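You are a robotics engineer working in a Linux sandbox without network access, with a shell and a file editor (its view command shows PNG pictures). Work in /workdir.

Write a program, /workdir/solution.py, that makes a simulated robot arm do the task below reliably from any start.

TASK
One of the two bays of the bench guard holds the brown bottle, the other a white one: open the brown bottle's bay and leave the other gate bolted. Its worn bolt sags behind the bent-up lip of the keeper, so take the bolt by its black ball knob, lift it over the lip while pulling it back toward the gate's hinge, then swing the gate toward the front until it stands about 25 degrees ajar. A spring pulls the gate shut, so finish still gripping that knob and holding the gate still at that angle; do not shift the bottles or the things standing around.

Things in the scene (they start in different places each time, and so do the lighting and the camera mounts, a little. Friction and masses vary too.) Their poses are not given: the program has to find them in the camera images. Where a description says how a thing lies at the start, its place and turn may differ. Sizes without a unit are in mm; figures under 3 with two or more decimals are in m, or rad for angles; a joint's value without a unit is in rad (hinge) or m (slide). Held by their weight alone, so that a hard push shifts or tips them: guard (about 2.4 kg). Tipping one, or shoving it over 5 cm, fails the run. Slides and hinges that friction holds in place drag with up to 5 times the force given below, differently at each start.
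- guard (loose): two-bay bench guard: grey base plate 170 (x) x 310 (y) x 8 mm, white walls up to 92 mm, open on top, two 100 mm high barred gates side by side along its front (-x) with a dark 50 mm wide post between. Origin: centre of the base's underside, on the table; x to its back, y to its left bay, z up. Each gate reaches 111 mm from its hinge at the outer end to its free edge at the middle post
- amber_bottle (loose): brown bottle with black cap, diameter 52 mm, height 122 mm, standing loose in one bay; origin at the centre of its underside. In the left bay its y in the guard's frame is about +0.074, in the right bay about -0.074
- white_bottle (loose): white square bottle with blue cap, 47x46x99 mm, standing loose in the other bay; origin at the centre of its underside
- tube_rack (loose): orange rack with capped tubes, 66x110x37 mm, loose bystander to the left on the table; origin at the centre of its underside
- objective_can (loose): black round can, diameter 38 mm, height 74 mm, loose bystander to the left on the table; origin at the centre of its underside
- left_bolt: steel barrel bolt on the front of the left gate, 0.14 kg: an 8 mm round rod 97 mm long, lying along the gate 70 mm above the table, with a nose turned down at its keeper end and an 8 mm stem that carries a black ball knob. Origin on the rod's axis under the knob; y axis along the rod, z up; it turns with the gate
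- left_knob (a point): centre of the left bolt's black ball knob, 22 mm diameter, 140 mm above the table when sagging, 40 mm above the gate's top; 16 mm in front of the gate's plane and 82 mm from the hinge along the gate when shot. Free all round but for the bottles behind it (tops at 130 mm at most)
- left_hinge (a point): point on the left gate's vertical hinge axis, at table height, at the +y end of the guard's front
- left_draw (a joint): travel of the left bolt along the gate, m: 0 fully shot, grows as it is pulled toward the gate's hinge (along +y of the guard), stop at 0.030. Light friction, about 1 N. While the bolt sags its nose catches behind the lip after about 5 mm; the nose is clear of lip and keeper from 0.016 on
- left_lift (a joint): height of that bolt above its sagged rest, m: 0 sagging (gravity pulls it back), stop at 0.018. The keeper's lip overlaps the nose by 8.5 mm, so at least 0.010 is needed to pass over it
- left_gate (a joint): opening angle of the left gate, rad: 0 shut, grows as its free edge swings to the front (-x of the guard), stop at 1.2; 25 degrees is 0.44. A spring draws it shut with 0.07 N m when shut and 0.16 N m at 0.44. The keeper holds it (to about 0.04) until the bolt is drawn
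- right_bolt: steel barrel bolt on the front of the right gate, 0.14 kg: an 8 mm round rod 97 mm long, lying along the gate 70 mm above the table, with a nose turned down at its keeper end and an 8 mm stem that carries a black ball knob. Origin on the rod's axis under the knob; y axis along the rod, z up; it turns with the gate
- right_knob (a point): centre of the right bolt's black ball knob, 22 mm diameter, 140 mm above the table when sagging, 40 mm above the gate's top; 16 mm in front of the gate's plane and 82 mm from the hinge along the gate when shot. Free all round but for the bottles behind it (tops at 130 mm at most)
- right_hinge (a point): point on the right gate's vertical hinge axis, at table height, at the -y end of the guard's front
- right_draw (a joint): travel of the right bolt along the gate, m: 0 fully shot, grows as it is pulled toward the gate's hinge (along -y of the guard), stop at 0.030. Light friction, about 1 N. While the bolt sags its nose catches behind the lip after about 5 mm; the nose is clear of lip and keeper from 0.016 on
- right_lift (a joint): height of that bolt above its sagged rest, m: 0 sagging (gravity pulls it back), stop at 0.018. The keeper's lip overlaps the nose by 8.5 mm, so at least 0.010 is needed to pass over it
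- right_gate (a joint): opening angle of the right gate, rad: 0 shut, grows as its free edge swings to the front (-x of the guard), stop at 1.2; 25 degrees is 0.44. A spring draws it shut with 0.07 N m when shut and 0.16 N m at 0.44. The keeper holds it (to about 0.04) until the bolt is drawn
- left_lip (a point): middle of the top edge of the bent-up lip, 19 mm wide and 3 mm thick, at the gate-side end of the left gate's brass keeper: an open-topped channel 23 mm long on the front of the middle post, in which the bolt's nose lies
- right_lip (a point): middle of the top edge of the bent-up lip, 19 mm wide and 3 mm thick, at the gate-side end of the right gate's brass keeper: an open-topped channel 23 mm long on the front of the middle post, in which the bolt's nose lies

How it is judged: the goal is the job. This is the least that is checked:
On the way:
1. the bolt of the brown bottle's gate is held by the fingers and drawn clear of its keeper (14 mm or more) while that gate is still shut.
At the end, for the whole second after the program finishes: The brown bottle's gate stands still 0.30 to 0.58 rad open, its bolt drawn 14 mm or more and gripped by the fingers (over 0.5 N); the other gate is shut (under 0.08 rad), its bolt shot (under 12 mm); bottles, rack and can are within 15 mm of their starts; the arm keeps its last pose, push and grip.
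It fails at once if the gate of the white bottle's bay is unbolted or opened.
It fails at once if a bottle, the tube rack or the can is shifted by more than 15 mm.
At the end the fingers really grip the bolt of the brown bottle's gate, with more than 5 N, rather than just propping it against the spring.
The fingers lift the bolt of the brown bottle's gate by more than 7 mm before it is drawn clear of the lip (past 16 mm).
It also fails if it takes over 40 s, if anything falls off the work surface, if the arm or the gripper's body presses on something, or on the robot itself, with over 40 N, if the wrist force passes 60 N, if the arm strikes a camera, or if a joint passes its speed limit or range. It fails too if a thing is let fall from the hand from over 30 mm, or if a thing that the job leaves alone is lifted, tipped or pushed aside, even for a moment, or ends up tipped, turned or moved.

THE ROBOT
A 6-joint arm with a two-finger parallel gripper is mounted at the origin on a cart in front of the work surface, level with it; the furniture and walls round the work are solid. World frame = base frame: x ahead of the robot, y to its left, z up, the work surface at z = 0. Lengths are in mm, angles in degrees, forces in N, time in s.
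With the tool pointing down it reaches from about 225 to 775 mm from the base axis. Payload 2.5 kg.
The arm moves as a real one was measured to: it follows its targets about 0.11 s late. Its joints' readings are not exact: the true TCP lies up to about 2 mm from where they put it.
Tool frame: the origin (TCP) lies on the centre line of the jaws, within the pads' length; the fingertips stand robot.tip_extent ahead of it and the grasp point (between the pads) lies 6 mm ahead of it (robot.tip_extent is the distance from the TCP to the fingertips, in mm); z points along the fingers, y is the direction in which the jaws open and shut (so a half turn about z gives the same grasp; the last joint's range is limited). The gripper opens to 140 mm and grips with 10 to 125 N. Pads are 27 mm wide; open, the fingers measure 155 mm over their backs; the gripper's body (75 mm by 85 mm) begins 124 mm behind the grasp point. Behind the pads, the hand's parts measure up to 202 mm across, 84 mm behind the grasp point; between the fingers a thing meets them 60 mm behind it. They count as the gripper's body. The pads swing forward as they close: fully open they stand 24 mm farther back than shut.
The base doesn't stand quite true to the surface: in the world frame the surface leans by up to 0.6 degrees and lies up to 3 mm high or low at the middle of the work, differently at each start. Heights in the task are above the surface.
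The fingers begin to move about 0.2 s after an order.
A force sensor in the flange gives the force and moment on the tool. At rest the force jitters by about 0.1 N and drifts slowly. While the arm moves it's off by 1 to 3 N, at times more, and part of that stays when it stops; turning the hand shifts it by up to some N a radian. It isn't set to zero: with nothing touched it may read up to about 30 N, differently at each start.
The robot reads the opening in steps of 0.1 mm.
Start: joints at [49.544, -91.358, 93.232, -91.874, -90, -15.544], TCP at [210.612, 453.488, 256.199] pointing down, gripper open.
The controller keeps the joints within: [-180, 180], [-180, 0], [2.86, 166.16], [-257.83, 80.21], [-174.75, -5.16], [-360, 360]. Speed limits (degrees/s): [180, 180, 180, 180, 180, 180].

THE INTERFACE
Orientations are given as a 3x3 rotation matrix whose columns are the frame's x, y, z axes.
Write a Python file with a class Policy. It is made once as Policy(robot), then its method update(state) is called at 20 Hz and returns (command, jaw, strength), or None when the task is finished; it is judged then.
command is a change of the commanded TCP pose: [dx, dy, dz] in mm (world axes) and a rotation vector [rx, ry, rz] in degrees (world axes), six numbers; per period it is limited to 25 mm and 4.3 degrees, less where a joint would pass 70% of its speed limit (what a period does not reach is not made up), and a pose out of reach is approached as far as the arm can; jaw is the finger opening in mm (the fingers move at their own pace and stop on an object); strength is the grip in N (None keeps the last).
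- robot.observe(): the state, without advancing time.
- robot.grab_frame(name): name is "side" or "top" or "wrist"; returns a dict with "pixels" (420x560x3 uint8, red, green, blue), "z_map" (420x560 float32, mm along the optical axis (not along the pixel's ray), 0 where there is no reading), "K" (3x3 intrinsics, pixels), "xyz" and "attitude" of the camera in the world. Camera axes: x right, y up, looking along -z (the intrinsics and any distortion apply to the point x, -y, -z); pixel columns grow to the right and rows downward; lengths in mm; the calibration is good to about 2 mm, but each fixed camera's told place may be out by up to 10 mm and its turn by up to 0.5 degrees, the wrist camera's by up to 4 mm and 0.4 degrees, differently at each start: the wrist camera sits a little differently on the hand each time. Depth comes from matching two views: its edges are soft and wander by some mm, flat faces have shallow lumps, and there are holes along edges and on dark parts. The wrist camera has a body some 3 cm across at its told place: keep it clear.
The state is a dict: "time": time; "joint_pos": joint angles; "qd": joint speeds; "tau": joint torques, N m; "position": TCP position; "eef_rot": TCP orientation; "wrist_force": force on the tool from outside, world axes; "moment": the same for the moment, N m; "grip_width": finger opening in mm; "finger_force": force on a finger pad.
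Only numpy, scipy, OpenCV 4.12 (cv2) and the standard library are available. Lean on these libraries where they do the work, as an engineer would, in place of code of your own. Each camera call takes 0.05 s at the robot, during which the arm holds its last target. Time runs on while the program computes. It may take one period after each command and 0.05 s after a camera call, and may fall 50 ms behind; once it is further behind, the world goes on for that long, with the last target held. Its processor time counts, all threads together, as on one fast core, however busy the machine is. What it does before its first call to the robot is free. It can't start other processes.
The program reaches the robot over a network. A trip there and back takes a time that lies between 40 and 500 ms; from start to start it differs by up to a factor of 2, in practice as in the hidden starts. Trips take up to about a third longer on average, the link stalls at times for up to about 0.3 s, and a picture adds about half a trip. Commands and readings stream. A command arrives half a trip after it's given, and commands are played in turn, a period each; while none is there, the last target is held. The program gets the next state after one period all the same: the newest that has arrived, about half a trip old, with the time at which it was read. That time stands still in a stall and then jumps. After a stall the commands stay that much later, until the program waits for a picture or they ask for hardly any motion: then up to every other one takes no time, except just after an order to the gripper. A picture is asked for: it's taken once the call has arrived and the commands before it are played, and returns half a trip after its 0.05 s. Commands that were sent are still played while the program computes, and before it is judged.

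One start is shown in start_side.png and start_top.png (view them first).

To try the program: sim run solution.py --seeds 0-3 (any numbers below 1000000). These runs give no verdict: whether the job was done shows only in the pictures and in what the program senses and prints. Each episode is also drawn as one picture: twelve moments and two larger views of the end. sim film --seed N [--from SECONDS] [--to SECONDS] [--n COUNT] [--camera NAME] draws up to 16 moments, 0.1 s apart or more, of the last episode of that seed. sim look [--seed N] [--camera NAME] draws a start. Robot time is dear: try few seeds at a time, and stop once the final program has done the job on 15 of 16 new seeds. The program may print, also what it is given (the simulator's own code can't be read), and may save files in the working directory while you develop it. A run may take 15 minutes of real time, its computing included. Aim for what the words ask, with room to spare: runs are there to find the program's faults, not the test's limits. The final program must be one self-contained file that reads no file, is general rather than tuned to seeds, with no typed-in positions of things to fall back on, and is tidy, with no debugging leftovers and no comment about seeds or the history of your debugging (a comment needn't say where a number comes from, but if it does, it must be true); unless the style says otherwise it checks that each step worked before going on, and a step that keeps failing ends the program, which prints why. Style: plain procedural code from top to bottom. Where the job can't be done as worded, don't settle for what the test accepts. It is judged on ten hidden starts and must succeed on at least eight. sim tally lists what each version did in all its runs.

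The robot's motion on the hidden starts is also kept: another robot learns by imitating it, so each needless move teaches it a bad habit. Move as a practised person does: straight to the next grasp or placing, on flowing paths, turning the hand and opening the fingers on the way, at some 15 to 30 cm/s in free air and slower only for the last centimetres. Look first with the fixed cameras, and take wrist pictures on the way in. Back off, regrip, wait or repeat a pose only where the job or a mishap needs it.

View /workdir/start_side.png

View /workdir/start_top.png

```bash
cd /workdir; ls -la; sim --help; sim run --help; sim look --help; sim film --help; nproc; python -c "import matplotlib; print(1)"
```

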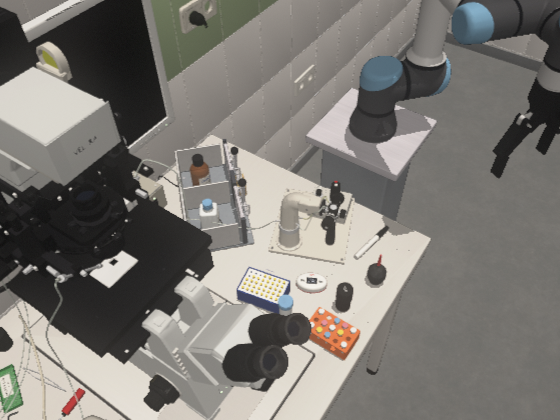

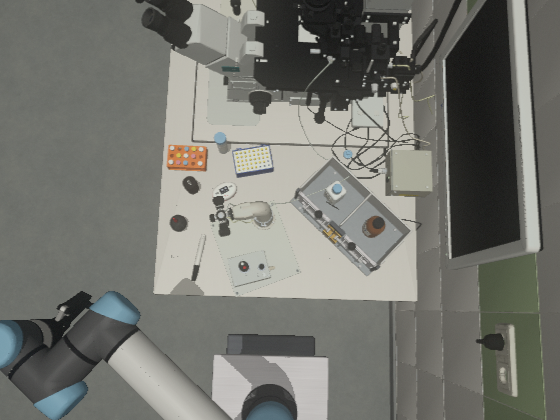

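```text
total 624
drwxr-xr-x  3 agent agent   4096 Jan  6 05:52 .
drwxr-xr-x 23 root  root    4096 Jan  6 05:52 ..
drwxr-xr-x  2 agent agent   4096 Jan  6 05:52 pics
-rw-r--r--  1 agent agent 315269 Jan  1  1970 start_side.png
-rw-r--r--  1 agent agent 308794 Jan  1  1970 start_top.png
usage: sim [-h] {run,look,film,tally} ...

positional arguments:
  {run,look,film,tally}

options:
  -h, --help            show this help message and exit
usage: sim run [-h] [--seeds SEEDS] [--film] program

positional arguments:
  program

options:
  -h, --help     show this help message and exit
  --seeds SEEDS
  --film
usage: sim look [-h] [--seed SEED] [--camera CAMERA]

options:
  -h, --help       show this help message and exit
  --seed SEED
  --camera CAMERA
usage: sim film [-h] [--seed SEED] [--from START] [--to STOP] [--n N]
                [--camera CAMERA]

options:
  -h, --help       show this help message and exit
  --seed SEED
  --from START
  --to STOP
  --n N
  --camera CAMERA
4
Traceback (most recent call last):
  File "<string>", line 1, in <module>
    import matplotlib; print(1)
    ^^^^^^^^^^^^^^^^^
ModuleNotFoundError: No module named 'matplotlib'
```

```bash
cd /workdir; mkdir -p data; cat > cap.py <<'E'
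import numpy as np, pickle, time, os
class Policy:
    def __init__(s, robot):
        s.r=robot
        st=robot.observe(); print(st, robot.tip_extent, [a for a in dir(robot) if not a.startswith('_')])
        d={n:robot.grab_frame(n) for n in ('top','side','wrist')}
        d['state']=st
        print(robot.observe()['time'])
        for n in ('top','side','wrist'): print(n,{k:v for k,v in d[n].items() if k not in('pixels','z_map')})
        pickle.dump(d,open('data/c%02d.pkl'%len(os.listdir('data')),'wb'))
    def update(s,st): return None
E
sim run cap.py --seeds 0; ls data pics
```

```text
seed 0: ran (1.78 s)
  peaks (forces smoothed over 0.04 s; joint_speed as a share of its limit): {'wrist_N': 0.02, 'joint_speed': 0.0}
  printed:
    {'time': 0.0, 'joint_pos': array([ 49.54274381, -91.35880798,  93.23375507, -91.8730949 ,
           -90.00021046, -15.54755355]), 'qd': array([ 0.03098262, -0.01621242, -0.03056243, -0.05579017, -0.00800614,
            0.00980419]), 'tau': array([ 2.56649436e-02, -2.26522524e+01, -2.36801676e+01, -2.68861523e+00,
           -1.69701533e-02,  2.38345546e-02]), 'position': array([210.60841889, 453.47129684, 256.18573739]), 'eef_rot': array([[ 4.21189409e-01,  9.06972702e-01, -1.81813238e-05],
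           [ 9.06972701e-01, -4.21189409e-01, -2.69806147e-05],
           [-3.21284620e-05, -5.12601517e-06, -9.99999999e-01]]), 'wrist_force': array([  5.25908377,   9.66058733, -16.15294505]), 'moment': array([ 0.22789149, -0.29958162, -0.10360932]), 'finger_force': 0.0, 'grip_width': 140.0} 25.0 ['IKError', 'grab_frame', 'observe', 'tip_extent']
    0.4417
    top {'K': array([[527.20346901,   0.        , 279.76182748],
           [  0.        , 527.20346901, 208.45458091],
           [  0.        ,   0.        ,   1.        ]]), 'xyz': array([ 308.55000433,   13.47261627, 1502.39152134]), 'attitude': array([[-2.44013340e-04,  9.85139995e-01, -1.71753110e-01],
           [-9.99993148e-01, -8.74816865e-04, -3.59705519e-03],
           [-3.69385545e-03,  1.71751055e-01,  9.85133458e-01]])}
    side {'K': array([[529.60607928,   0.        , 284.9656899 ],
           [  0.        , 529.60607928, 207.36816472],
           [  0.        ,   0.        ,   1.        ]]), 'xyz': array([1205.58192626,  500.1820462 , 1116.76361108]), 'attitude': array([[-6.01484662e-01, -6.10251870e-01,  5.15566540e-01],
           [ 7.98884214e-01, -4.59836434e-01,  3.87729889e-01],
           [ 4.63389350e-04,  6.45091551e-01,  7.64105147e-01]])}
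    wrist {'K': array([[436.03250733,   0.        , 277.32723122],
           [  0.        , 436.03250733, 210.86412434],
           [  0.        ,   0.        ,   1.        ]]), 'xyz': array([254.0951409 , 527.33608068, 455.43655616]), 'attitude': array([[ 9.07167766e-01,  4.07192051e-01,  1.06024888e-01],
           [-4.20768844e-01,  8.78178272e-01,  2.27500556e-01],
           [-4.72334821e-04, -2.50993141e-01,  9.67988750e-01]])}
1 run
data:
c00.pkl

pics:
```

```bash
cd /workdir; sim run cap.py --seeds 1-7 | grep -A1 -E "^seed|^ +0\.[0-9]+$" | grep -vE "peaks|top|--"; cat > v.py <<'E'
import pickle,numpy as np,cv2,glob
ims=[];sd=[]
for f in sorted(glob.glob('data/c*.pkl')):
    d=pickle.load(open(f,'rb'))
    ims.append(cv2.resize(d['top']['pixels'][110:330,220:460,::-1],None,fx=2,fy=2,interpolation=cv2.INTER_CUBIC))
    sd.append(cv2.resize(d['side']['pixels'][90:310,110:350,::-1],None,fx=2,fy=2,interpolation=cv2.INTER_CUBIC))
cv2.imwrite('t.png',np.vstack([np.hstack(ims[:4]),np.hstack(ims[4:8])]))
cv2.imwrite('s.png',np.vstack([np.hstack(sd[:4]),np.hstack(sd[4:8])]))
cv2.imwrite('w.png',d['wrist']['pixels'][...,::-1])
E
python v.py; ls pics
```

View /workdir/t.png

View /workdir/s.png

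View /workdir/w.png

```text
seed 1: ran (1.85 s)
    0.5
seed 2: ran (1.98 s)
    0.6333
seed 3: ran (1.78 s)
    0.45
seed 4: ran (1.93 s)
    0.5833
seed 5: ran (2.03 s)
    0.6833
seed 6: ran (1.93 s)
    0.5917
seed 7: ran (1.93 s)
    0.5833
```

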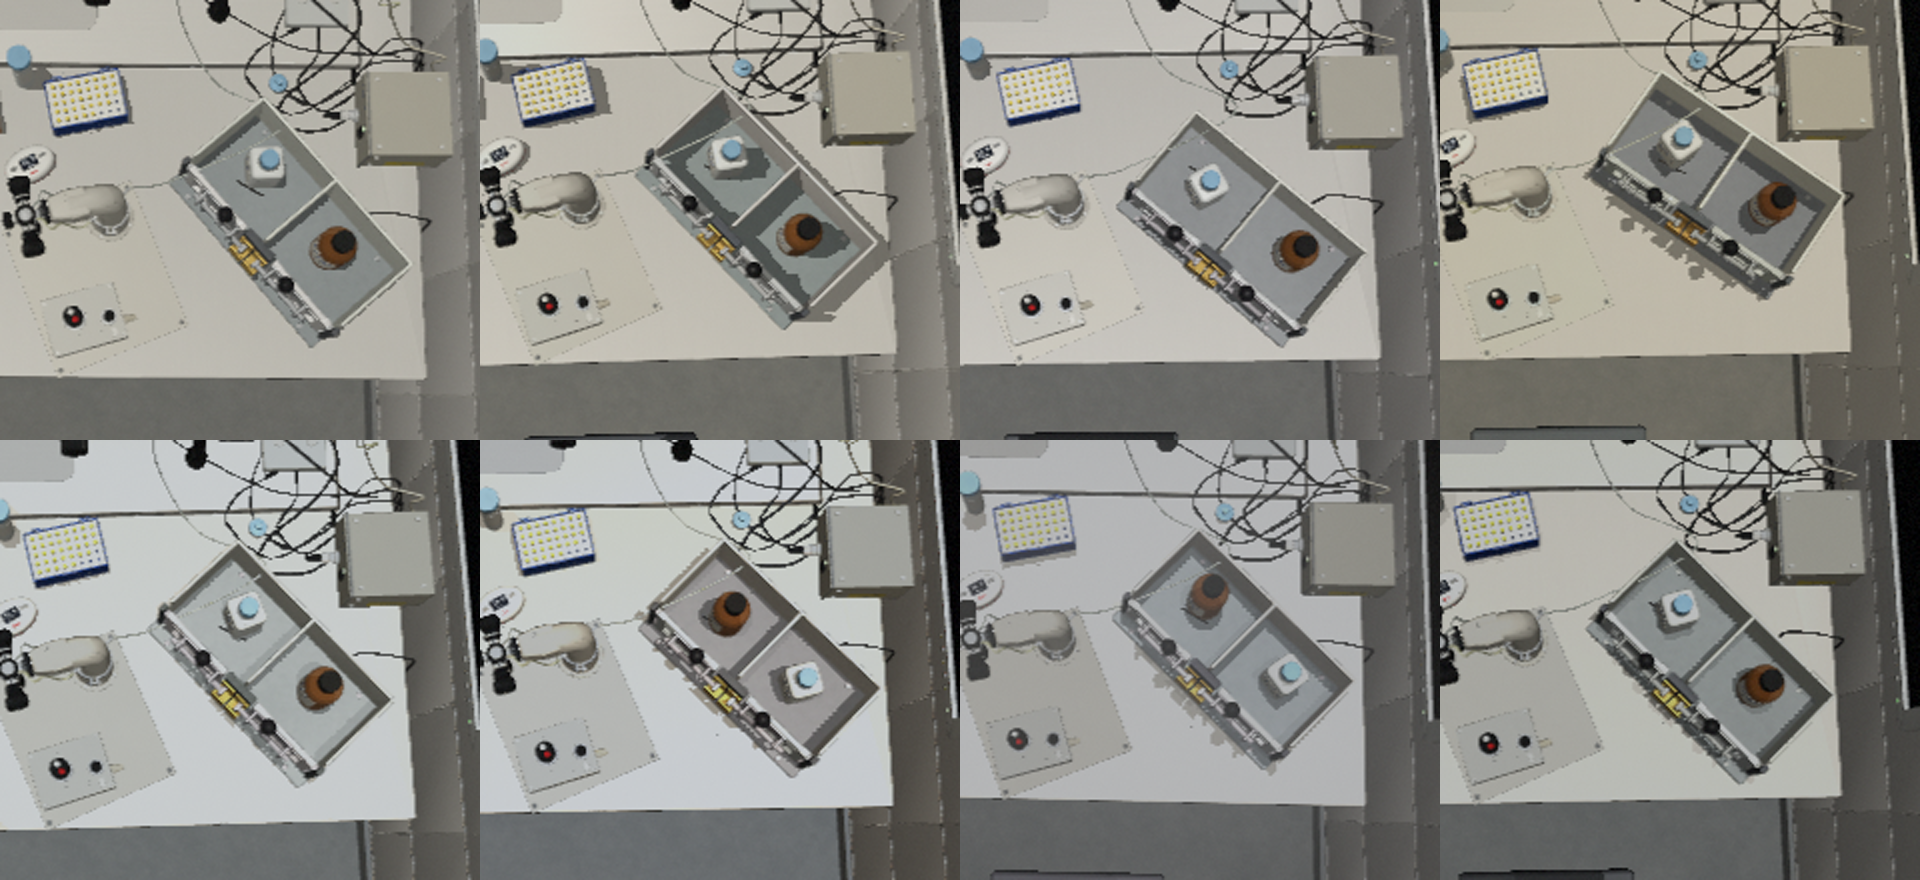

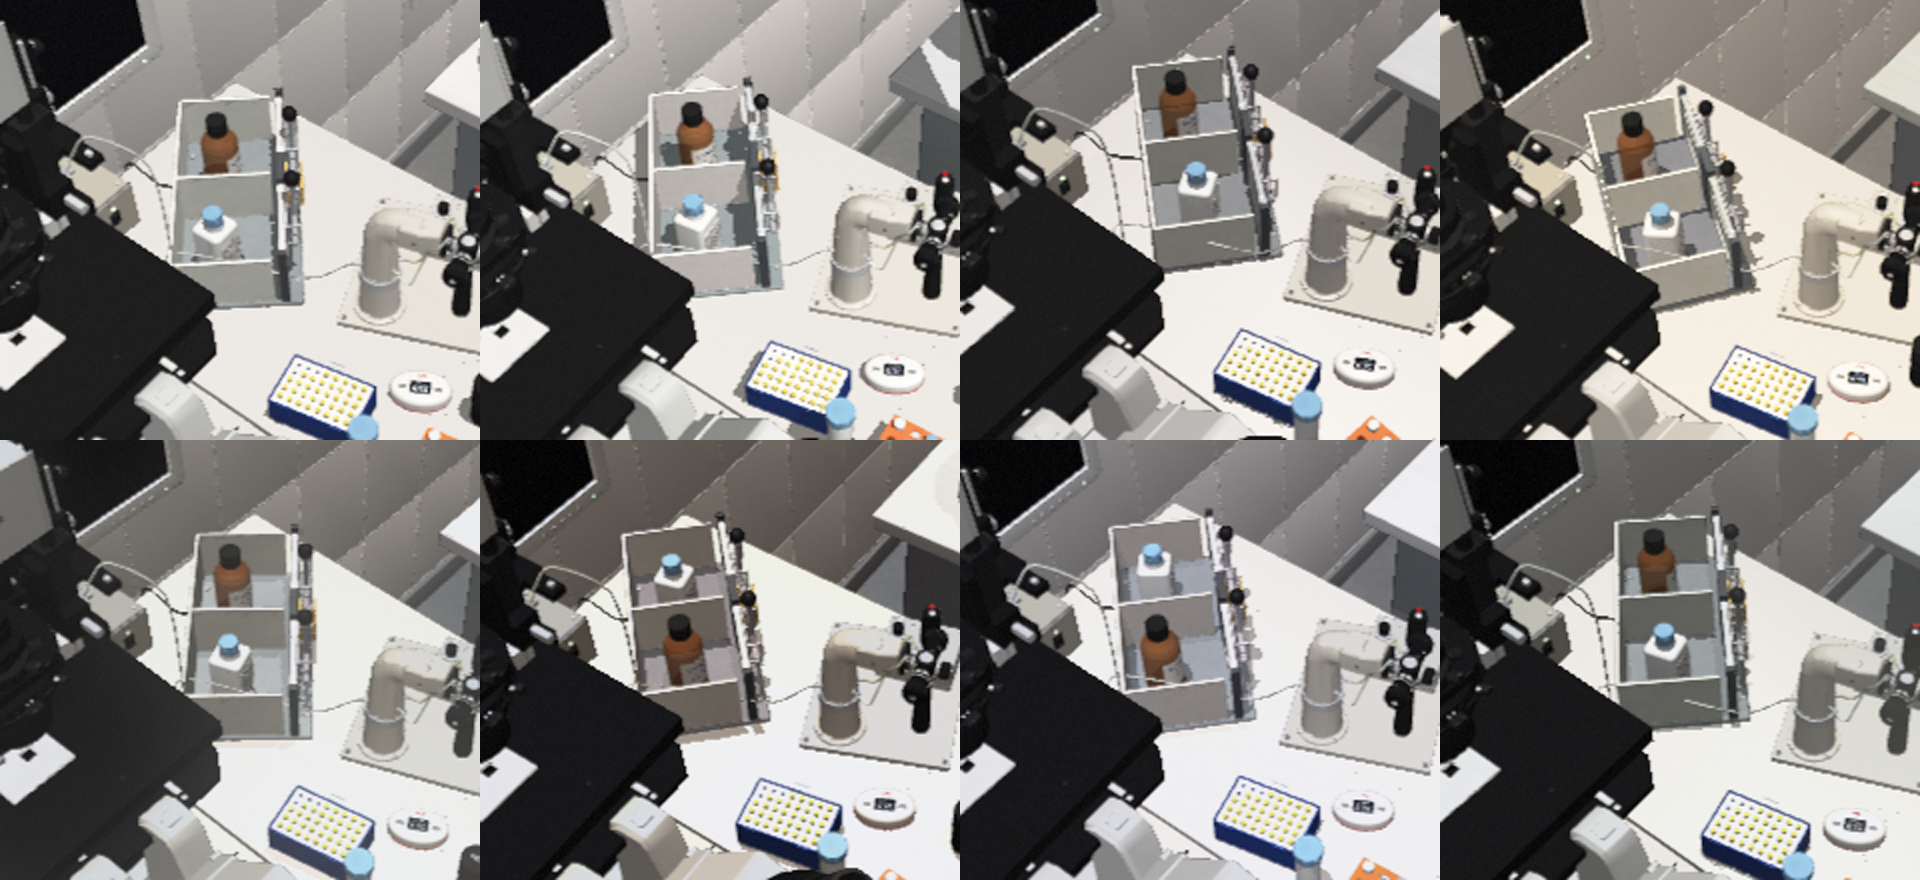

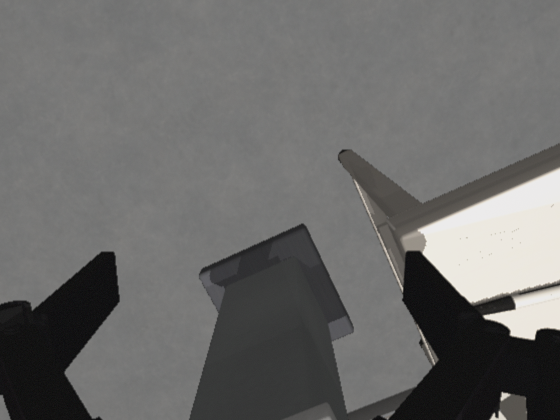

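```bash
cd /workdir; cat > h.py <<'E'
import pickle,numpy as np,cv2,glob
def cloud(f):
    z=f['z_map'];K=f['K'];v,u=np.indices(z.shape)
    p=np.stack([(u-K[0,2])/K[0,0]*z,-(v-K[1,2])/K[1,1]*z,-z],-1)
    return p@f['attitude'].T+f['xyz']
if __name__=='__main__':
  d=pickle.load(open('data/c00.pkl','rb'))
  out=[]
  for n in('top','side'):
    P=cloud(d[n]); ok=d[n]['z_map']>0
    im=cv2.applyColorMap(np.clip((P[...,2]+20)/320*255,0,255).astype(np.uint8),cv2.COLORMAP_TURBO); im[~ok]=0
    out.append(cv2.resize(im,None,fx=1.7,fy=1.7,interpolation=cv2.INTER_NEAREST))
  P=cloud(d['top'])
  a=np.hstack(out)
  im=cv2.applyColorMap(np.clip((P[...,2]+10)/160*255,0,255).astype(np.uint8),cv2.COLORMAP_TURBO); im[d['top']['z_map']==0]=0
  b=np.hstack([cv2.resize(x[145:295,240:440],(952,714),interpolation=cv2.INTER_NEAREST) for x in (im,d['top']['pixels'][...,::-1])])
  cv2.imwrite('t.png',np.vstack([a,b]))
  for u,v in [(332,217),(363,252),(390,232),(354,189),(275,214),(232,215),(420,170),(480,150),(450,250),(260,100),(320,110),(200,280),(400,290),(310,280)]: print(u,v,P[v,u].round())
  Q=np.vstack([cloud(d[n])[d[n]['z_map']>0] for n in('top','side')])
  print('   ',' '.join('%4d'%y for y in range(500,-601,-50)))
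  for x in range(800,150,-50):
    print(x,' '.join('%4d'%max(-99,np.max(Q[(abs(Q[:,0]-x)<25)&(abs(Q[:,1]-y)<25),2],initial=-99)) for y in range(500,-601,-50)))
E
python h.py
```

View /workdir/t.png

```text
332 217 [ 521. -117.  153.]
363 252 [ 432. -197.  138.]
390 232 [ 484. -268.  140.]
354 189 [ 604. -182.  110.]
275 214 [525.  30. 178.]
232 215 [519. 138. 198.]
420 170 [ 661. -366.   94.]
480 150 [ 671. -473.  252.]
450 250 [ 462. -508. -131.]
260 100 [869.  75.  80.]
320 110 [ 865. -100.   12.]
200 280 [365. 243.   9.]
400 290 [ 337. -318.    8.]
310 280 [365. -66.  15.]
     500  450  400  350  300  250  200  150  100   50    0  -50 -100 -150 -200 -250 -300 -350 -400 -450 -500 -550 -600
800  -99  -99  -99    6   21  241   63   37   22  320  335  358  404  549  606  636  624  619  587  564  561  548  -99
750  -99  -99  -99   13   27  137  107  127   59   62   48  253  261  384  493  484  541  576  556  590  593  576  -99
700  -99  -99  -99   15   57   61   55  103   63   66   52   19  168  167  126  331  331  261  474  561  573  573  -99
650  -99  -99  -99   22   55   57   60   34   62   58   29   28   81  141  135  101  211  261  209  561  560  551  -99
600  -99  -99  -99   16   24   88   90  115   54   77   58   99  105  119  117   93   91  146  183  561  558  -99  -99
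550  -99  -99  -99   14   67   76   97  205  207  212  194   28  157  132   76   86   89   73   70  559  559  -99  -99
500  -99  -99  -99   17   86   75   47  206  211  204  164   30  155  140  103  143  141   94   53  560  561  -99  -99
450  -99  -99  -99   11   33   49   32  204  200  106  131   29   21  118  154  114  119   93   68  560  563  -99  -99
400  -99  -99  -99   12   21   25   35   89  142  137   73   60   20   24  145  109   82   74   51  559  560  -99  -99
350  -99  -99  -99   15   20   20   25   22  112  108   72   20   21   17   21   73   72   48   16  -99  483  405  -99
300  213  423  419  504  623  623   12   16   38   59   15   17    8    0   17   17   11   16   10  -76  479  397  -99
250  616  641  637  619  626  625  606  -99  -99    6    3  -54  -99  -99  -99  -99  -99  -99  -49  348  469  374  -99
200  586  641  641  621  621  625  626  618  -99  -99  -51  -99  -99  -99  -99  -99  -99  -99  -99  348  461  244  -99
```

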